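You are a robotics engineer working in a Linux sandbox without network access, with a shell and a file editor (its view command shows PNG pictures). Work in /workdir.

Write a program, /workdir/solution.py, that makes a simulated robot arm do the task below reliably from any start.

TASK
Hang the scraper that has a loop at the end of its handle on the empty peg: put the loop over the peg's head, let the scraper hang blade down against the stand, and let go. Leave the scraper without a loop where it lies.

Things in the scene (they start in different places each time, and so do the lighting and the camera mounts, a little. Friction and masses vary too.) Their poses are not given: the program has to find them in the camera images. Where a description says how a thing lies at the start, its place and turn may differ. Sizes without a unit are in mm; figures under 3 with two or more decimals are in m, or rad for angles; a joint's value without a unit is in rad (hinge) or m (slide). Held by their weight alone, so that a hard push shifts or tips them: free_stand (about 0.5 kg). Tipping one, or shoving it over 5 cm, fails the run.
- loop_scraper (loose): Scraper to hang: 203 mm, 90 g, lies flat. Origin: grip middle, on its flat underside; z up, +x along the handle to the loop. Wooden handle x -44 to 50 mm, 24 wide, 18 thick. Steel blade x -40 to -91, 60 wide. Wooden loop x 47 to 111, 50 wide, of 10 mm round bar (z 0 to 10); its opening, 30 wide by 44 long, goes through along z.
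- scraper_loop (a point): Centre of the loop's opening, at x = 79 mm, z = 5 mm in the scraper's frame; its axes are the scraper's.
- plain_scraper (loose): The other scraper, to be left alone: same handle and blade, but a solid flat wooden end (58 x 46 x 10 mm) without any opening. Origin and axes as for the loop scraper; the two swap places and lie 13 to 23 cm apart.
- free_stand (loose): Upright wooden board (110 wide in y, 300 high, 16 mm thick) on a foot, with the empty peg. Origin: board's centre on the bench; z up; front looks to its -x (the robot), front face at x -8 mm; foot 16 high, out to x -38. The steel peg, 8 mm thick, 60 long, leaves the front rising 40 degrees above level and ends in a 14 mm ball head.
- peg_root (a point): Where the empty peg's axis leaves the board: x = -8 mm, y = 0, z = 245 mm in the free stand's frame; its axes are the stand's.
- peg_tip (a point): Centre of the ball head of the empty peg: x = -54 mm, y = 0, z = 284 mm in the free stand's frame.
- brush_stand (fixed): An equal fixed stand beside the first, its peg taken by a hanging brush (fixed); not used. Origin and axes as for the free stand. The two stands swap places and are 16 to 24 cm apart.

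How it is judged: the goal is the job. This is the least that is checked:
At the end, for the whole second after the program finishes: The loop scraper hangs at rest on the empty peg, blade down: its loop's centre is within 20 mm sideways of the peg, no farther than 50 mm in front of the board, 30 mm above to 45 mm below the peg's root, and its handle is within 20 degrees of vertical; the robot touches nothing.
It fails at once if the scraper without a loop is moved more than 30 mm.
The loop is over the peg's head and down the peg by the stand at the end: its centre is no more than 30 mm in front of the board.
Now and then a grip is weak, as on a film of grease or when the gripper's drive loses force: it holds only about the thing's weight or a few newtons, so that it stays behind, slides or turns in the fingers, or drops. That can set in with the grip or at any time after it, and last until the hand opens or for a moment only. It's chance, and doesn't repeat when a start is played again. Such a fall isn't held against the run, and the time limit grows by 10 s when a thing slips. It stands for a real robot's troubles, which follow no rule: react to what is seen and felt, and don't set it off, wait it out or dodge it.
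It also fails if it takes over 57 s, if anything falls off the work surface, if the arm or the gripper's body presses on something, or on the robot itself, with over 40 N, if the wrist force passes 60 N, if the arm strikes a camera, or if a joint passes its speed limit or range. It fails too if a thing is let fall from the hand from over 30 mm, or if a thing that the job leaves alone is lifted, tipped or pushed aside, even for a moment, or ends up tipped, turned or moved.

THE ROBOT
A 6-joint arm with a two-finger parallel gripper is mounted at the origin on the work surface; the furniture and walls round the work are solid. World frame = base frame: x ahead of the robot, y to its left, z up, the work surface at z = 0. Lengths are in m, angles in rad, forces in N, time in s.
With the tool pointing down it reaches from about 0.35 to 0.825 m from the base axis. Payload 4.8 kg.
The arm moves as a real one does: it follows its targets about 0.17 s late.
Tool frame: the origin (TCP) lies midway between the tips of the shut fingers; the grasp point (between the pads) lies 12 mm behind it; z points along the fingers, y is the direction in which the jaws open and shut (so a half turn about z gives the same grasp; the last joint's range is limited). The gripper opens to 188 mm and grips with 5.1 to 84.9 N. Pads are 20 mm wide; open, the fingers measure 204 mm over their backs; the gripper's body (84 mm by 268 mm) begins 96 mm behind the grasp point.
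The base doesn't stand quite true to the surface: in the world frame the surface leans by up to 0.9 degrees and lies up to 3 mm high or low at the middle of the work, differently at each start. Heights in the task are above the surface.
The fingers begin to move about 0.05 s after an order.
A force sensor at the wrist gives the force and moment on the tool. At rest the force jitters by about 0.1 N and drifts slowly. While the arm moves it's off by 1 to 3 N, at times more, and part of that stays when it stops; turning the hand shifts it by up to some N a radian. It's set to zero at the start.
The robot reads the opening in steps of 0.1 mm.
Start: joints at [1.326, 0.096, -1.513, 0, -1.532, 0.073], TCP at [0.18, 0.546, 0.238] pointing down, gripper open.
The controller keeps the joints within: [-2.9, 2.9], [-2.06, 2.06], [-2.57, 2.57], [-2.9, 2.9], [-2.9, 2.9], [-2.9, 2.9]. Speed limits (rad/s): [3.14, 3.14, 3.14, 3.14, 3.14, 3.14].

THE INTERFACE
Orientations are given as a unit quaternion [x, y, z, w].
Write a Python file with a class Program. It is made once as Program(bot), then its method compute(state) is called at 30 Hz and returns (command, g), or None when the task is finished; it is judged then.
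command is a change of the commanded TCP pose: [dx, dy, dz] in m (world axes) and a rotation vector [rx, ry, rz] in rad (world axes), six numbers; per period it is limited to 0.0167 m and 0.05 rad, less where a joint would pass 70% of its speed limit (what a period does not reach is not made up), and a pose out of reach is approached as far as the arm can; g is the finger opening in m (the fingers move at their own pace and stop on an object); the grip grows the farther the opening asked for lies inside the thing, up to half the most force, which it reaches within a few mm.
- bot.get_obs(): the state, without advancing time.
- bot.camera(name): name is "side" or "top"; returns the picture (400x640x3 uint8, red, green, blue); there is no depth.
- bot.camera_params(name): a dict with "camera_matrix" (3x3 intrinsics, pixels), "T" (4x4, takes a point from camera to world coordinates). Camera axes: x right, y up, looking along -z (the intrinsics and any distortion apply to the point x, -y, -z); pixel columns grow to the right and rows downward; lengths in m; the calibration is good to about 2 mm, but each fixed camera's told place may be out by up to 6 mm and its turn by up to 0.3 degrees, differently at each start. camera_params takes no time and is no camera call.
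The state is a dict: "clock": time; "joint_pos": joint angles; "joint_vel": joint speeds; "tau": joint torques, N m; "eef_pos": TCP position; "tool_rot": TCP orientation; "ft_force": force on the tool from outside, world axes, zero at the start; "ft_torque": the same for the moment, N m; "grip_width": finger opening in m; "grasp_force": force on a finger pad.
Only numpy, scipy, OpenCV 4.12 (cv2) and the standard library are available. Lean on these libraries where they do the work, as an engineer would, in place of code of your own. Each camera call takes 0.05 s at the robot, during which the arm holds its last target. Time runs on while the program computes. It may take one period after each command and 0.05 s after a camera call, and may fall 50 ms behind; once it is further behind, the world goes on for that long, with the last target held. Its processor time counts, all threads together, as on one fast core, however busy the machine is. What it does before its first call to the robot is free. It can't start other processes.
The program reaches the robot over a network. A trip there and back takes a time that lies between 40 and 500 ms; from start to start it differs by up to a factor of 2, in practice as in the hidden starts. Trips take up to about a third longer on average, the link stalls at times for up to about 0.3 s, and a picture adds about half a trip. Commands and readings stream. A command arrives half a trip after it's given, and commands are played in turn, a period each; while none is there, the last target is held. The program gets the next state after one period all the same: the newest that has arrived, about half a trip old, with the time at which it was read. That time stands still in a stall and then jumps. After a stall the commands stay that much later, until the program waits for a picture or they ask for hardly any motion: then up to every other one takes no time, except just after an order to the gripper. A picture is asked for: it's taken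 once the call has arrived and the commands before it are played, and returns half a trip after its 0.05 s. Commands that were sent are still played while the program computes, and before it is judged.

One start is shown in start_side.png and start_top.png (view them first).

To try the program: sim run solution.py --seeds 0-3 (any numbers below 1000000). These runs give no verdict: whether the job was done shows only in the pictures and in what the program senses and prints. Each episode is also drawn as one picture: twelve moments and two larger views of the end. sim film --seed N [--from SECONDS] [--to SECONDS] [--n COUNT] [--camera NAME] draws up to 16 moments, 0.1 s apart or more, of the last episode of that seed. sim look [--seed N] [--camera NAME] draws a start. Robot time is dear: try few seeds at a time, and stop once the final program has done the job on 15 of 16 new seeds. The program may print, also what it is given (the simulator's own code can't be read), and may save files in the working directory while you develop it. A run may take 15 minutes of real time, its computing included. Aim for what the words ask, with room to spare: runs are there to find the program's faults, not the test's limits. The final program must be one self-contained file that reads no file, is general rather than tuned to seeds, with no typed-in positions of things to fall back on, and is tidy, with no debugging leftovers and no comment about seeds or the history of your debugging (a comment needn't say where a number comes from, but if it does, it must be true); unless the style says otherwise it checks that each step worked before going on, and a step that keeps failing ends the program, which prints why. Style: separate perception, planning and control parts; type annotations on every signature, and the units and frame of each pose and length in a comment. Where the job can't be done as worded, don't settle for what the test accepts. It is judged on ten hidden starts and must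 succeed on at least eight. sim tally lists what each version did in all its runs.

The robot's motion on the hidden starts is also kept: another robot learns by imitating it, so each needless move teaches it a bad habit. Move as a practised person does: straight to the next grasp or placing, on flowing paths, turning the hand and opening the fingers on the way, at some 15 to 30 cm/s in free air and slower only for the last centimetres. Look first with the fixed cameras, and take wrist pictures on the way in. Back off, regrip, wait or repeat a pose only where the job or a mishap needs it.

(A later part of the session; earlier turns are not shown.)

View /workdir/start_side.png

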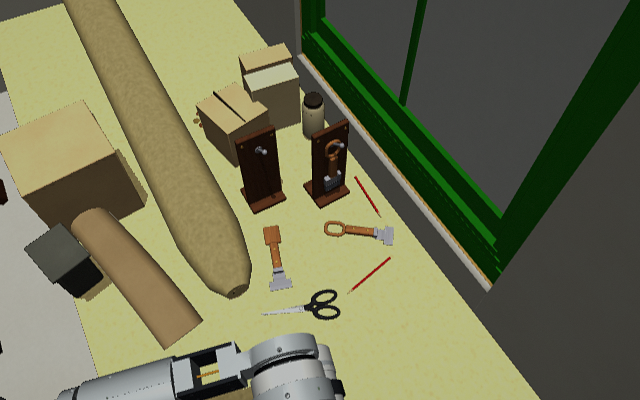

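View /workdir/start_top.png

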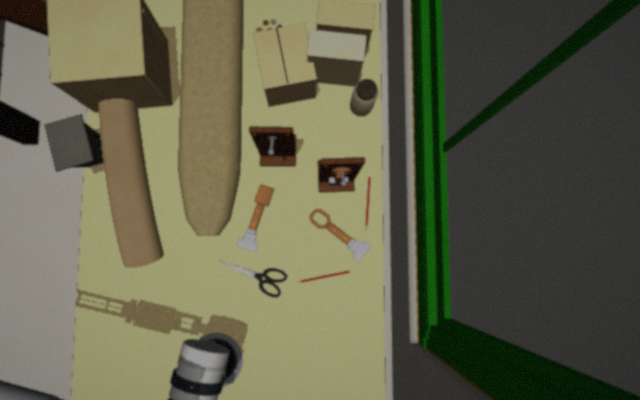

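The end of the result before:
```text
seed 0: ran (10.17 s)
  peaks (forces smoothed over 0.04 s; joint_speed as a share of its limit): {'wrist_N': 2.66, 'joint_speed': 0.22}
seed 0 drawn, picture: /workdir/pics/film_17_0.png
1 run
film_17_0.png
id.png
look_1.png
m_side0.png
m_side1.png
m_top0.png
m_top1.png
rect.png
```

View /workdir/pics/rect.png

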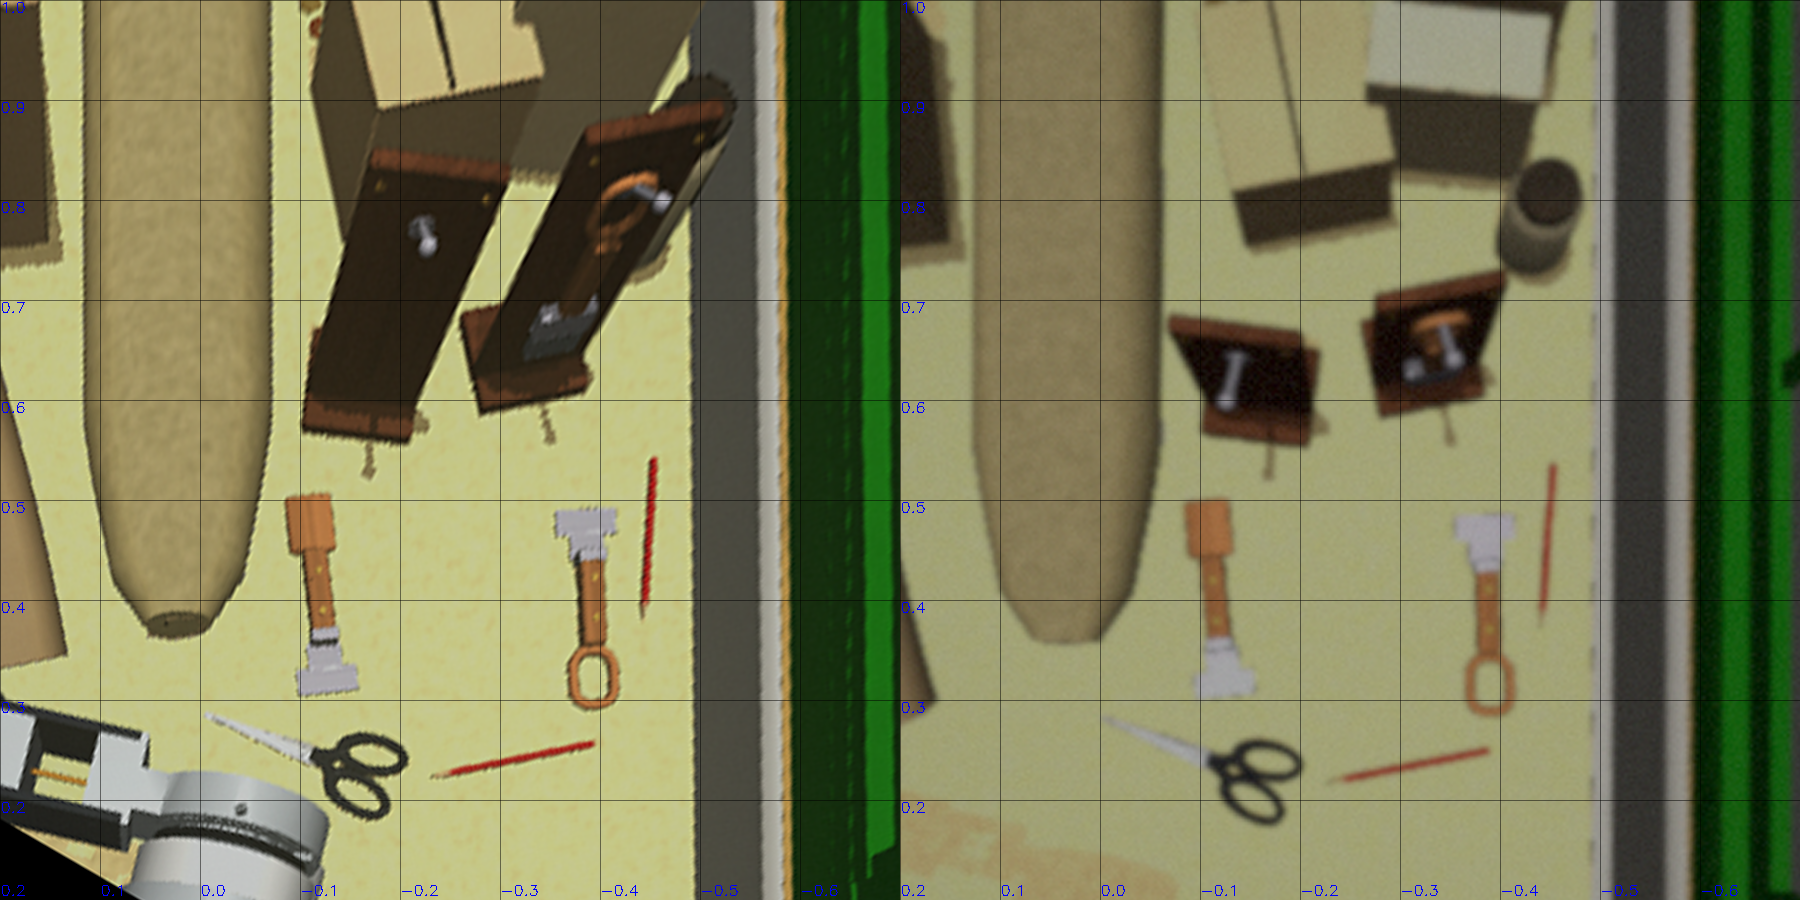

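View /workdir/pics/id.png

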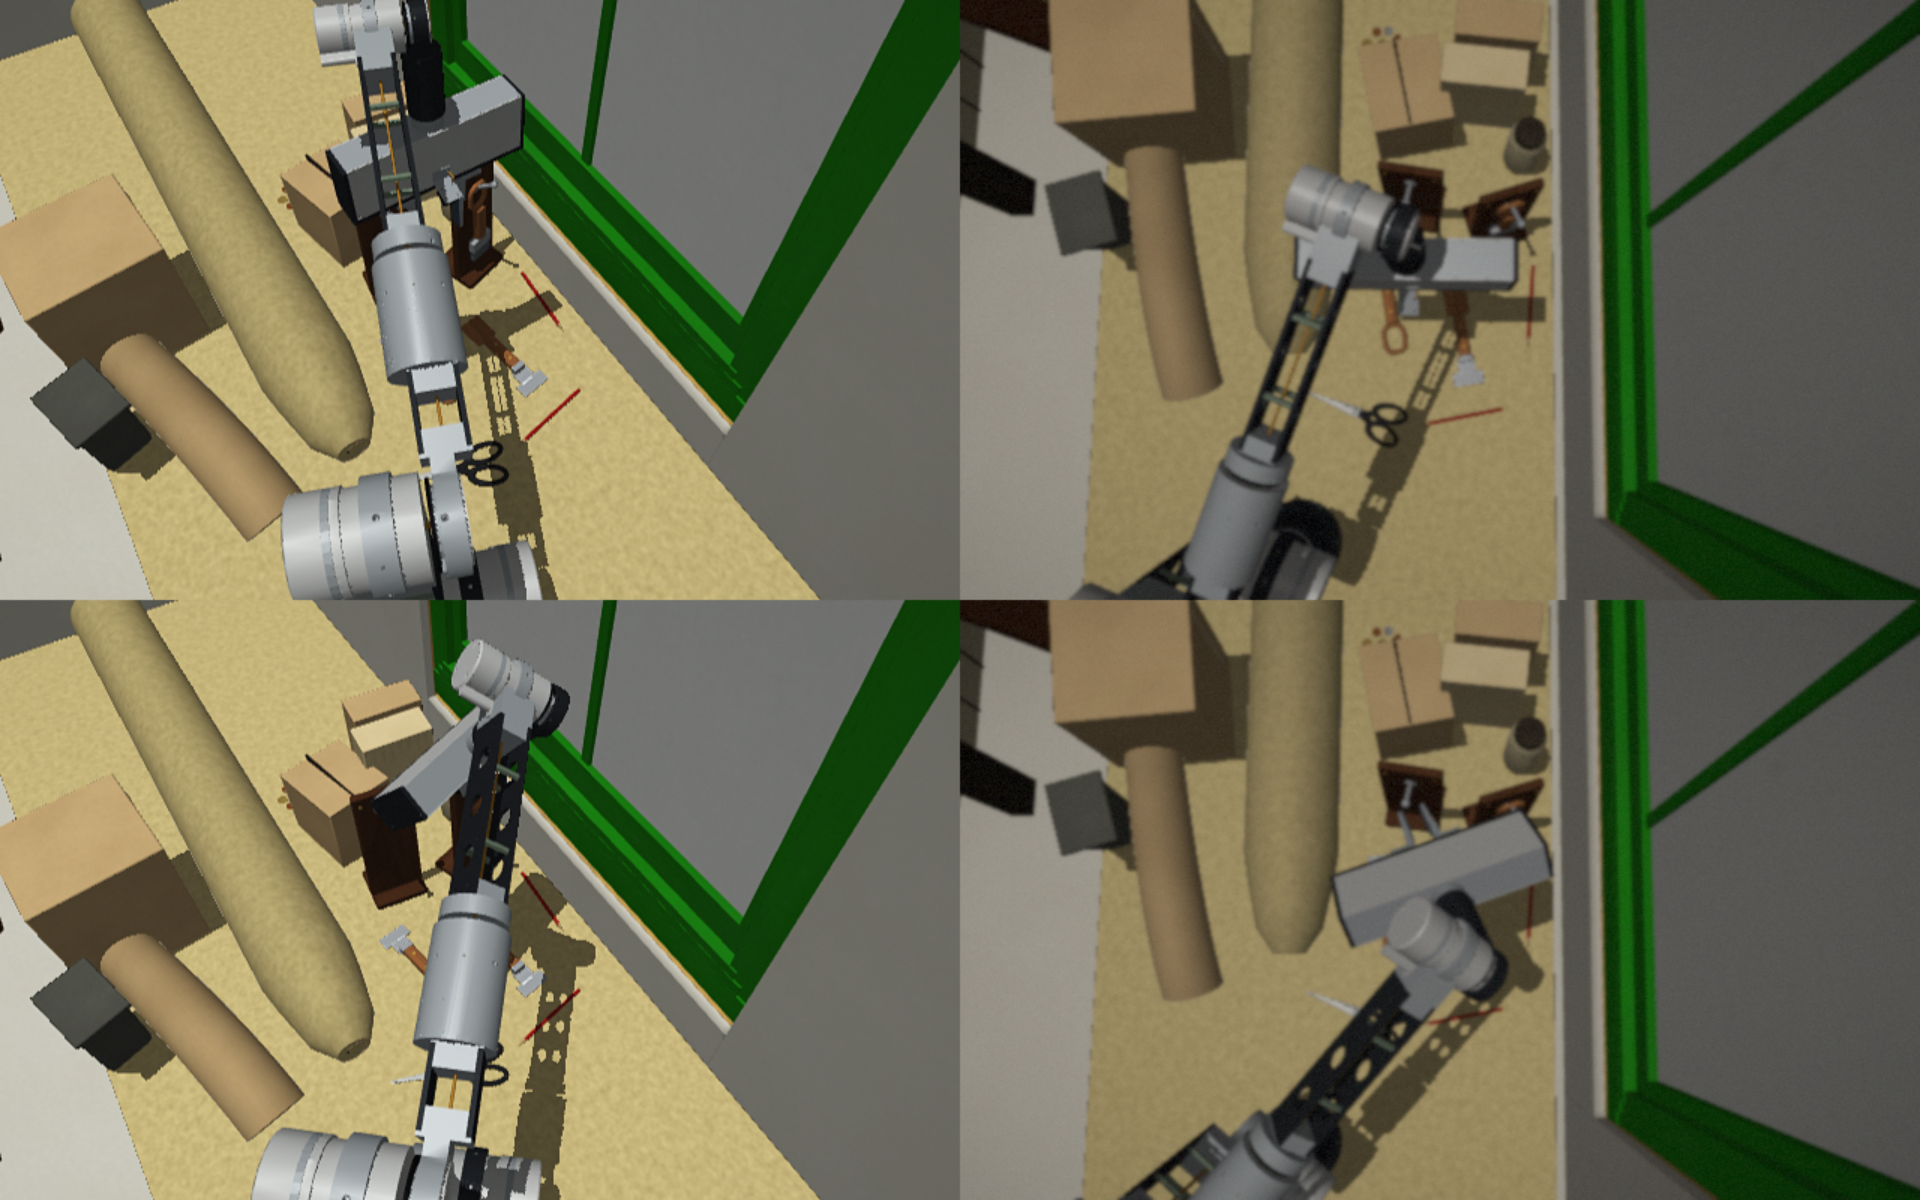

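```bash
cd /workdir; cat > fitk.py <<'E'
import pickle,numpy as np
from scipy.spatial.transform import Rotation as R
from scipy.optimize import least_squares
np.set_printoptions(precision=4,suppress=True,linewidth=160)
l,p,_=pickle.load(open('data/ident.pkl','rb'))
Q=np.array([s['joint_pos'] for s,c in l]);P=np.array([s['eef_pos'] for s,c in l]);O=R.from_quat([s['tool_rot'] for s,c in l])
for i in range(0,len(l),12): print(round(l[i][0]['clock'],2),Q[i],P[i],l[i][0]['ft_force'],l[i][0]['ft_torque'],l[i][0]['grip_width'])
import itertools
best=[]
for sg in itertools.product([1,-1],repeat=5):
    A=np.array([[0,0,1],[0,sg[0],0],[0,sg[1],0],[0,0,sg[2]],[0,sg[3],0],[0,0,sg[4]]],float)
    Rs=[R.identity(len(Q))]
    for j in range(6): Rs.append(Rs[-1]*R.from_rotvec(Q[:,j:j+1]*A[j]))
    E=Rs[-1].inv()*O; m=E.mean(); best.append(((E*m.inv()).magnitude().max(),sg,m,Rs))
best.sort(key=lambda b:b[0])
for b in best[:2]:
    print(b[0],b[1],b[2].as_matrix())
    M=[r.as_matrix() for r in b[3]]
    cols=[(0,0),(0,1),(0,2),(1,0),(1,1),(2,0),(2,2),(3,0),(3,2),(4,0),(4,1),(5,0),(5,2),(6,0),(6,1)]
    B=np.stack([M[i][:,:,k].ravel() for i,k in cols],1)
    x=np.linalg.lstsq(B,P.ravel(),rcond=None)[0]; print(list(zip(cols,x.round(5))),np.abs(B@x-P.ravel()).max())
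cmd=P[0]+np.cumsum([c[0][:3] for s,c in l[:-1]],0); print(cmd[-1],P[-1],p[-1][2]['eef_pos'], cmd[134],p[0][2]['eef_pos'])
E
python3 fitk.py
```

View /workdir/pics/film_17_0.png

```text
0.0 [ 1.3257  0.0965 -1.5132  0.0046 -1.5281  0.0733] [0.1785 0.548  0.2381] [0. 0. 0.] [-0.0001 -0.0008  0.0005] 0.188136
0.35 [ 1.3219  0.0854 -1.515   0.0051 -1.5325  0.0727] [0.1799 0.5451 0.2435] [-3.6948  2.9772  0.8883] [ 0.1671  0.3628 -0.0008] 0.140088
0.72 [ 1.2332  0.0094 -1.5613  0.0007 -1.5688  0.0658] [0.2185 0.4968 0.261 ] [-1.3563 -0.221  -0.5551] [0.0523 0.027  0.0095] 0.061984
1.14 [ 1.0239 -0.1061 -1.5957  0.0004 -1.649   0.0209] [0.2932 0.4012 0.3024] [0.2926 1.1647 0.3145] [ 0.0231  0.0136 -0.0128] 0.060008
1.54 [ 0.7656 -0.1438 -1.5545  0.0003 -1.7338 -0.0625] [0.3703 0.298  0.3426] [ 0.0511  1.3118 -0.654 ] [ 0.0016 -0.0393  0.0017] 0.060008
1.95 [ 0.5493 -0.113  -1.4567 -0.0014 -1.7953 -0.1353] [0.4318 0.2146 0.3795] [ 2.8323 -2.0862 -0.3678] [-0.2088 -0.1286 -0.0019] 0.060008
2.33 [ 0.4904 -0.0889 -1.4173 -0.0009 -1.813  -0.1566] [0.4493 0.192  0.3884] [0.2264 0.6571 0.1073] [-0.0041  0.0019 -0.0044] 0.060008
2.75 [ 0.3746 -0.1372 -1.4604 -0.0005 -1.818  -0.1802] [0.4506 0.132  0.389 ] [ 1.1427  1.497  -1.377 ] [ 0.0309 -0.0005 -0.0128] 0.060008
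3.14 [ 0.1435 -0.1819 -1.4994 -0.0005 -1.8233 -0.2424] [0.4514 0.0227 0.3892] [ 0.3477 -0.097   0.0862] [-0.0076 -0.0133 -0.0055] 0.060008
3.55 [-0.1313 -0.1599 -1.4816 -0.0006 -1.8257 -0.3238] [ 0.447  -0.1015  0.3885] [ 1.0296 -1.6478 -1.4387] [-0.0442 -0.0184 -0.0054] 0.060008
3.95 [-0.328  -0.0873 -1.4158 -0.0006 -1.8172 -0.371 ] [ 0.4464 -0.1964  0.3884] [ 0.6565 -0.2357 -0.6107] [-0.0578 -0.0402 -0.0042] 0.060008
4.33 [-0.3779 -0.0551 -1.385  -0.0006 -1.8126 -0.3811] [ 0.4488 -0.2234  0.3885] [ 0.5461 -0.5297 -0.3607] [-0.0314 -0.019  -0.0132] 0.060008
5.16 [-0.3785 -0.0534 -1.3831  0.0017 -1.8117 -0.3816] [ 0.45   -0.2234  0.3886] [-0.101  -0.872  -0.8427] [-0.0345 -0.0006 -0.001 ] 0.043264
5.58 [-0.4187 -0.0524 -1.3577  0.0979 -1.814  -0.4013] [ 0.4603 -0.2121  0.3981] [ 0.1777 -0.642   0.3275] [-0.1364  0.0512 -0.0121] 0.024024
5.98 [-0.5044 -0.0494 -1.3261  0.2862 -1.8215 -0.4342] [ 0.4767 -0.1932  0.4162] [ 1.1293 -0.1423  0.7805] [-0.2954  0.1924 -0.0016] 0.024024
6.38 [-0.5815 -0.0464 -1.3172  0.4544 -1.8216 -0.4606] [ 0.4916 -0.179   0.4323] [ 0.5187 -0.8894  0.2133] [-0.4675  0.3143 -0.0162] 0.024024
6.77 [-0.6061 -0.0463 -1.3192  0.5131 -1.8068 -0.4789] [ 0.5012 -0.1757  0.4383] [ 0.6506 -0.721   0.4607] [-0.5013  0.3149 -0.021 ] 0.024024
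7.18 [-0.624  -0.1057 -1.3979  0.5216 -1.6927 -0.6185] [ 0.5137 -0.1879  0.4326] [0.1663 0.185  0.9397] [-0.4415  0.4762 -0.0187] 0.024024
7.58 [-0.6611 -0.1869 -1.5183  0.5652 -1.5226 -0.8448] [ 0.5327 -0.2068  0.4251] [ 1.1777 -0.2432 -0.2338] [-0.3691  0.6672 -0.0113] 0.024024
7.97 [-0.6986 -0.2367 -1.6083  0.6287 -1.4011 -1.0339] [ 0.5467 -0.2213  0.4192] [-0.1989 -0.594   0.1995] [-0.3193  0.818   0.0029] 0.024024
7.043722418501455e-16 (1, -1, 1, -1, 1) [[-1. -0. -0.]
 [ 0. -1.  0.]
 [-0. -0.  1.]]
[((0, 0), np.float64(0.0)), ((0, 1), np.float64(0.0)), ((0, 2), np.float64(0.24389)), ((1, 0), np.float64(0.0)), ((1, 1), np.float64(0.01076)), ((2, 0), np.float64(-0.0)), ((2, 2), np.float64(0.3863)), ((3, 0), np.float64(-0.0)), ((3, 2), np.float64(0.53671)), ((4, 0), np.float64(0.0)), ((4, 1), np.float64(-0.05265)), ((5, 0), np.float64(-0.0)), ((5, 2), np.float64(0.36917)), ((6, 0), np.float64(0.0)), ((6, 1), np.float64(-0.0))] 7.771561172376096e-16
0.3136496677876395 (1, 1, -1, -1, -1) [[ 0.9796  0.0302  0.1988]
 [ 0.0467 -0.9958 -0.0789]
 [ 0.1956  0.0866 -0.9769]]
[((0, 0), np.float64(0.00371)), ((0, 1), np.float64(0.00048)), ((0, 2), np.float64(0.19755)), ((1, 0), np.float64(0.04284)), ((1, 1), np.float64(-0.00019)), ((2, 0), np.float64(0.92371)), ((2, 2), np.float64(-0.08621)), ((3, 0), np.float64(0.52534)), ((3, 2), np.float64(0.4177)), ((4, 0), np.float64(-0.05146)), ((4, 1), np.float64(-0.03462)), ((5, 0), np.float64(0.00216)), ((5, 2), np.float64(-0.32134)), ((6, 0), np.float64(-0.01146)), ((6, 1), np.float64(-0.00457))] 0.013539054409848428
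[ 0.5485 -0.222   0.4181] [ 0.5496 -0.2238  0.4185] [ 0.5497 -0.2238  0.4185] [ 0.4485 -0.222   0.3881] [ 0.4496 -0.2238  0.3885]
```

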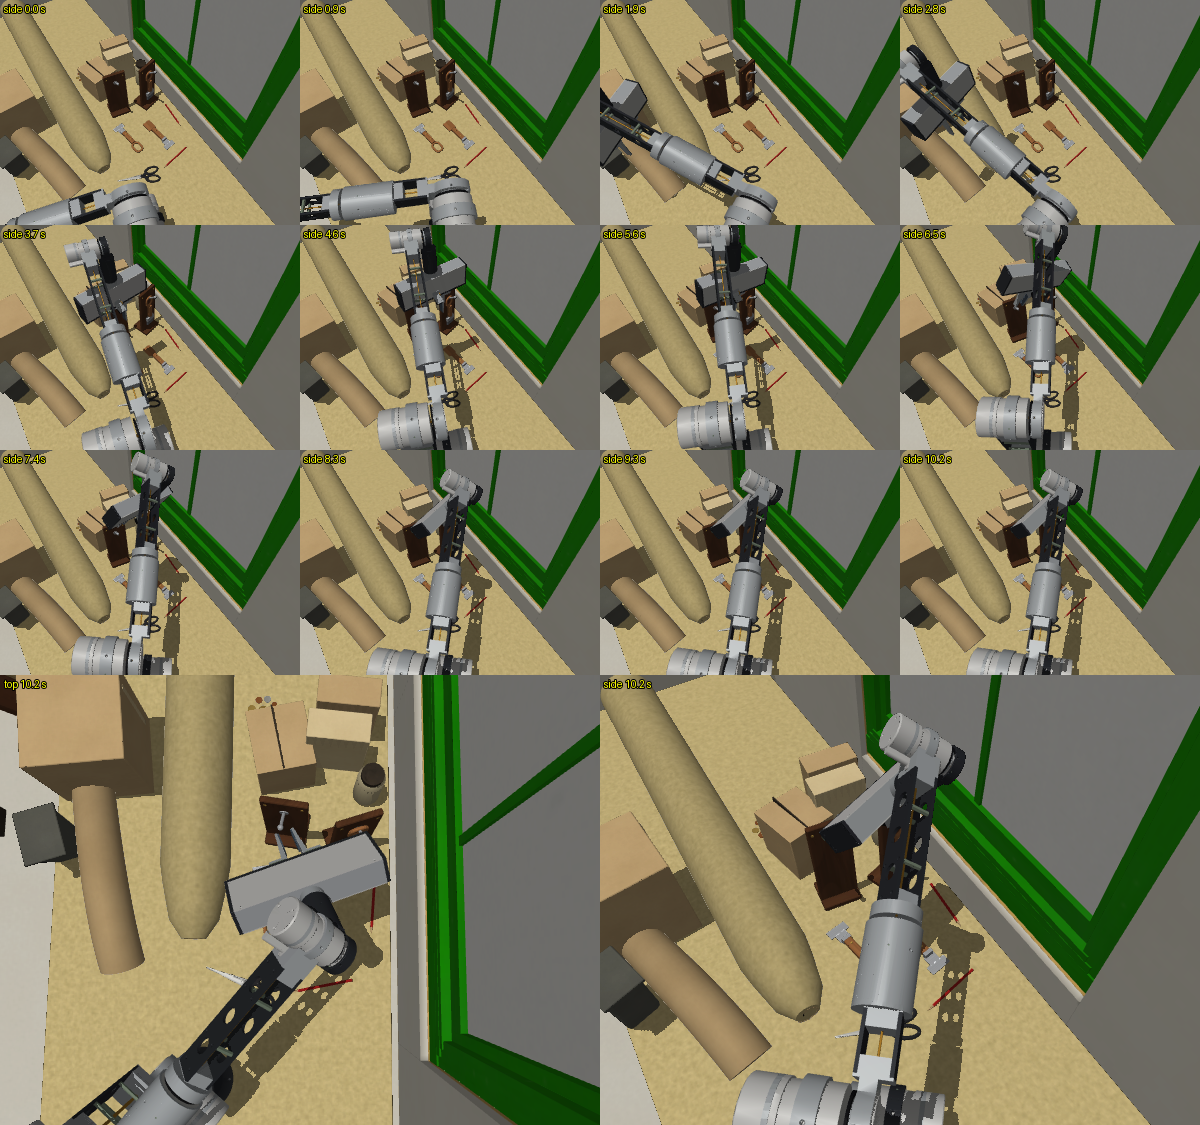

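```bash
cd /workdir; cat > geo.py <<'E'
import pickle,cv2,numpy as np,itertools
from scipy.spatial.transform import Rotation as R
np.set_printoptions(precision=2,suppress=True,linewidth=200)
def proj(c,P):
    K=c['camera_matrix'];T=c['T'];p=(np.array(P)-T[:3,3])@T[:3,:3]*[1,-1,-1]@K.T;return p[...,:2]/p[...,2:]
AX=np.array([[0,0,1],[0,1,0],[0,-1,0],[0,0,1],[0,-1,0],[0,0,1.]])
OF=np.array([[0,.01076,.24389],[0,0,.3863],[0,0,.53671],[0,-.05265,0],[0,0,.36917],[0,0,0]])
def fk(q):
    M=np.eye(3);p=np.zeros(3);o=[];a=[]
    for j in range(6):
        o.append(p);a.append(M@AX[j]);M=M@cv2.Rodrigues(AX[j]*q[j])[0];p=p+M@OF[j]
    o=np.array(o);a=np.array(a)
    return p,M@np.diag([-1,-1,1]),np.vstack([np.cross(a,p-o).T,a.T]),o
if __name__=='__main__':
  l,p,C=pickle.load(open('data/ident.pkl','rb'))
  S=3;rows=[]
  for a in p:
    row=[]
    P,M,J,o=fk(a[2]['joint_pos'])
    for im,c in zip(a[:2],C):
        im=cv2.resize(im[...,::-1],None,fx=S,fy=S,interpolation=cv2.INTER_CUBIC)
        def line(A,B,col=(0,255,255)):
            u=((proj(c,[A,B])+.5)*S-.5).round().astype(int);cv2.line(im,tuple(u[0]),tuple(u[1]),col,1)
        w=a[2]['grip_width']/2
        for box in ([(-.042,.042),(-.134,.134),(-.108,-.19)],[(-.01,.01),(w,w+.008),(0,-.108)],[(-.01,.01),(-w,-w-.008),(0,-.108)]):
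          V=np.array(list(itertools.product(*box)))@M.T+P
          for i in range(8):
            for b in(1,2,4):
                if i&b: line(V[i],V[i^b])
        for i in range(2,5): line(o[i],o[i+1],(0,0,255))
        row.append(im[0:750,500:1300])
    rows.append(np.hstack(row))
  cv2.imwrite('pics/id.png',np.vstack(rows))
  for sx,sy in((.59,-.15),(.67,-.15),(.6,-.33)):
    print(sx,sy)
    for pitch in (55,45,35,25,15,5):
        s=''
        for yaw in(-15,-5,5,15,25,35):
            q=np.array([-.38,-.05,-1.38,0,-1.81,-.38]);P0,M0,_,_=fk(q)
            Mt=lambda y,p:(R.from_euler('z',y,degrees=True)*R.from_euler('y',p-90,degrees=True)).as_matrix()@M0
            way=[(P0+(np.array([sx-.015,sy,.15])-P0)*t,Mt(40*t,90+(pitch-90)*t)) for t in np.linspace(0,1,15)]
            way+=[(way[-1][0],Mt(y,pitch)) for y in np.linspace(40,yaw,15)]
            for Pt,M_ in way:
              for k in range(4):
                P,M,J,o=fk(q);e=np.r_[Pt-P,cv2.Rodrigues(M_@M.T)[0].ravel()]
                q=q+np.linalg.solve(J.T@J+1e-5*np.eye(6),J.T@e)
            s+='  y%d %s d%.3f'%(yaw,q[2:5],np.linalg.det(J))
        print(pitch,s)
E
python3 geo.py
```

View /workdir/pics/id.png

```text
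0.59 -0.15
55   y-15 [-2.23 -0.11 -0.66] d-0.039  y-5 [-2.19  0.14 -0.69] d-0.041  y5 [-2.14  0.35 -0.76] d-0.047  y15 [-2.07  0.5  -0.86] d-0.057  y25 [-2.    0.58 -0.98] d-0.070  y35 [-1.91  0.63 -1.1 ] d-0.084
45   y-15 [-2.4  -0.23 -0.44] d-0.020  y-5 [-2.34  0.27 -0.49] d-0.023  y5 [-2.26  0.61 -0.63] d-0.032  y15 [-2.18  0.77 -0.8 ] d-0.046  y25 [-2.08  0.84 -0.96] d-0.062  y35 [-1.98  0.85 -1.11] d-0.079
35   y-15 [-2.59 -0.59 -0.19] d-0.007  y-5 [-2.45  0.63 -0.32] d-0.011  y5 [-2.37  1.01 -0.58] d-0.024  y15 [-2.27  1.1  -0.81] d-0.040  y25 [-2.15  1.1  -1.  ] d-0.059  y35 [-2.03  1.06 -1.16] d-0.078
25   y-15 [-2.55  1.55 -0.03] d0.003  y-5 [-2.53  1.47 -0.36] d-0.010  y5 [-2.45  1.46 -0.66] d-0.023  y15 [-2.34  1.41 -0.9 ] d-0.039  y25 [-2.21  1.33 -1.09] d-0.058  y35 [-2.06  1.25 -1.25] d-0.079
15   y-15 [-2.7   2.59 -0.41] d-0.008  y-5 [-2.63  2.06 -0.61] d-0.014  y5 [-2.52  1.82 -0.85] d-0.025  y15 [-2.38  1.65 -1.06] d-0.041  y25 [-2.23  1.52 -1.22] d-0.061  y35 [-2.07  1.4  -1.36] d-0.082
5   y-15 [-2.73  2.81 -0.86] d-0.013  y-5 [-2.65  2.35 -0.96] d-0.019  y5 [-2.53  2.05 -1.12] d-0.029  y15 [-2.38  1.83 -1.26] d-0.045  y25 [-2.23  1.66 -1.38] d-0.064  y35 [-2.06  1.53 -1.49] d-0.085
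0.67 -0.15
55   y-15 [-2.04 -0.14 -0.62] d-0.049  y-5 [-2.01  0.11 -0.64] d-0.052  y5 [-1.96  0.32 -0.71] d-0.059  y15 [-1.9   0.47 -0.82] d-0.070  y25 [-1.82  0.57 -0.93] d-0.084  y35 [-1.73  0.62 -1.06] d-0.099
45   y-15 [-2.22 -0.31 -0.37] d-0.025  y-5 [-2.16  0.22 -0.41] d-0.028  y5 [-2.09  0.59 -0.55] d-0.040  y15 [-2.01  0.76 -0.72] d-0.056  y25 [-1.92  0.83 -0.89] d-0.074  y35 [-1.81  0.85 -1.04] d-0.094
35   y-15 [-2.43 -1.2  -0.08] d-0.005  y-5 [-2.27  0.65 -0.22] d-0.012  y5 [-2.19  1.05 -0.48] d-0.030  y15 [-2.1   1.12 -0.71] d-0.049  y25 [-1.99  1.12 -0.91] d-0.070  y35 [-1.87  1.08 -1.08] d-0.092
25   y-15 [-2.41  2.56 -0.15] d-0.007  y-5 [-2.35  1.78 -0.31] d-0.015  y5 [-2.28  1.59 -0.56] d-0.030  y15 [-2.18  1.48 -0.79] d-0.049  y25 [-2.05  1.38 -0.99] d-0.070  y35 [-1.91  1.29 -1.16] d-0.093
15   y-15 [-2.52  2.91 -0.51] d-0.018  y-5 [-2.44  2.32 -0.59] d-0.024  y5 [-2.35  1.98 -0.77] d-0.035  y15 [-2.23  1.76 -0.95] d-0.053  y25 [-2.09  1.6  -1.12] d-0.074  y35 [-1.93  1.47 -1.28] d-0.097
5   y-15 [-2.54  2.98 -0.89] d-0.027  y-5 [-2.47  2.54 -0.93] d-0.032  y5 [-2.37  2.2  -1.03] d-0.042  y15 [-2.24  1.95 -1.16] d-0.058  y25 [-2.09  1.76 -1.29] d-0.078  y35 [-1.92  1.61 -1.41] d-0.100
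0.6 -0.33
55   y-15 [-1.98  0.25 -0.68] d-0.056  y-5 [-1.92  0.43 -0.78] d-0.066  y5 [-1.85  0.54 -0.89] d-0.079  y15 [-1.77  0.6  -1.01] d-0.094  y25 [-1.67  0.63 -1.14] d-0.109  y35 [-1.57  0.64 -1.26] d-0.122
45   y-15 [-2.12  0.49 -0.5 ] d-0.035  y-5 [-2.04  0.72 -0.66] d-0.050  y5 [-1.95  0.82 -0.83] d-0.068  y15 [-1.85  0.85 -0.99] d-0.087  y25 [-1.73  0.85 -1.14] d-0.106  y35 [-1.6   0.83 -1.29] d-0.123
35   y-15 [-2.22  0.98 -0.39] d-0.023  y-5 [-2.14  1.11 -0.63] d-0.042  y5 [-2.04  1.12 -0.84] d-0.063  y15 [-1.91  1.1  -1.02] d-0.084  y25 [-1.78  1.05 -1.19] d-0.106  y35 [-1.63  1.   -1.34] d-0.125
25   y-15 [-2.31  1.64 -0.47] d-0.025  y-5 [-2.22  1.52 -0.71] d-0.042  y5 [-2.1   1.41 -0.92] d-0.063  y15 [-1.96  1.32 -1.1 ] d-0.085  y25 [-1.81  1.24 -1.27] d-0.108  y35 [-1.64  1.16 -1.42] d-0.128
15   y-15 [-2.39  2.08 -0.7 ] d-0.031  y-5 [-2.28  1.82 -0.89] d-0.046  y5 [-2.14  1.65 -1.06] d-0.066  y15 [-1.99  1.51 -1.22] d-0.088  y25 [-1.82  1.39 -1.37] d-0.111  y35 [-1.64  1.3  -1.51] d-0.131
5   y-15 [-2.41  2.31 -0.99] d-0.038  y-5 [-2.29  2.03 -1.12] d-0.052  y5 [-2.14  1.82 -1.24] d-0.071  y15 [-1.98  1.66 -1.37] d-0.093  y25 [-1.81  1.53 -1.49] d-0.114  y35 [-1.63  1.42 -1.62] d-0.132
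```

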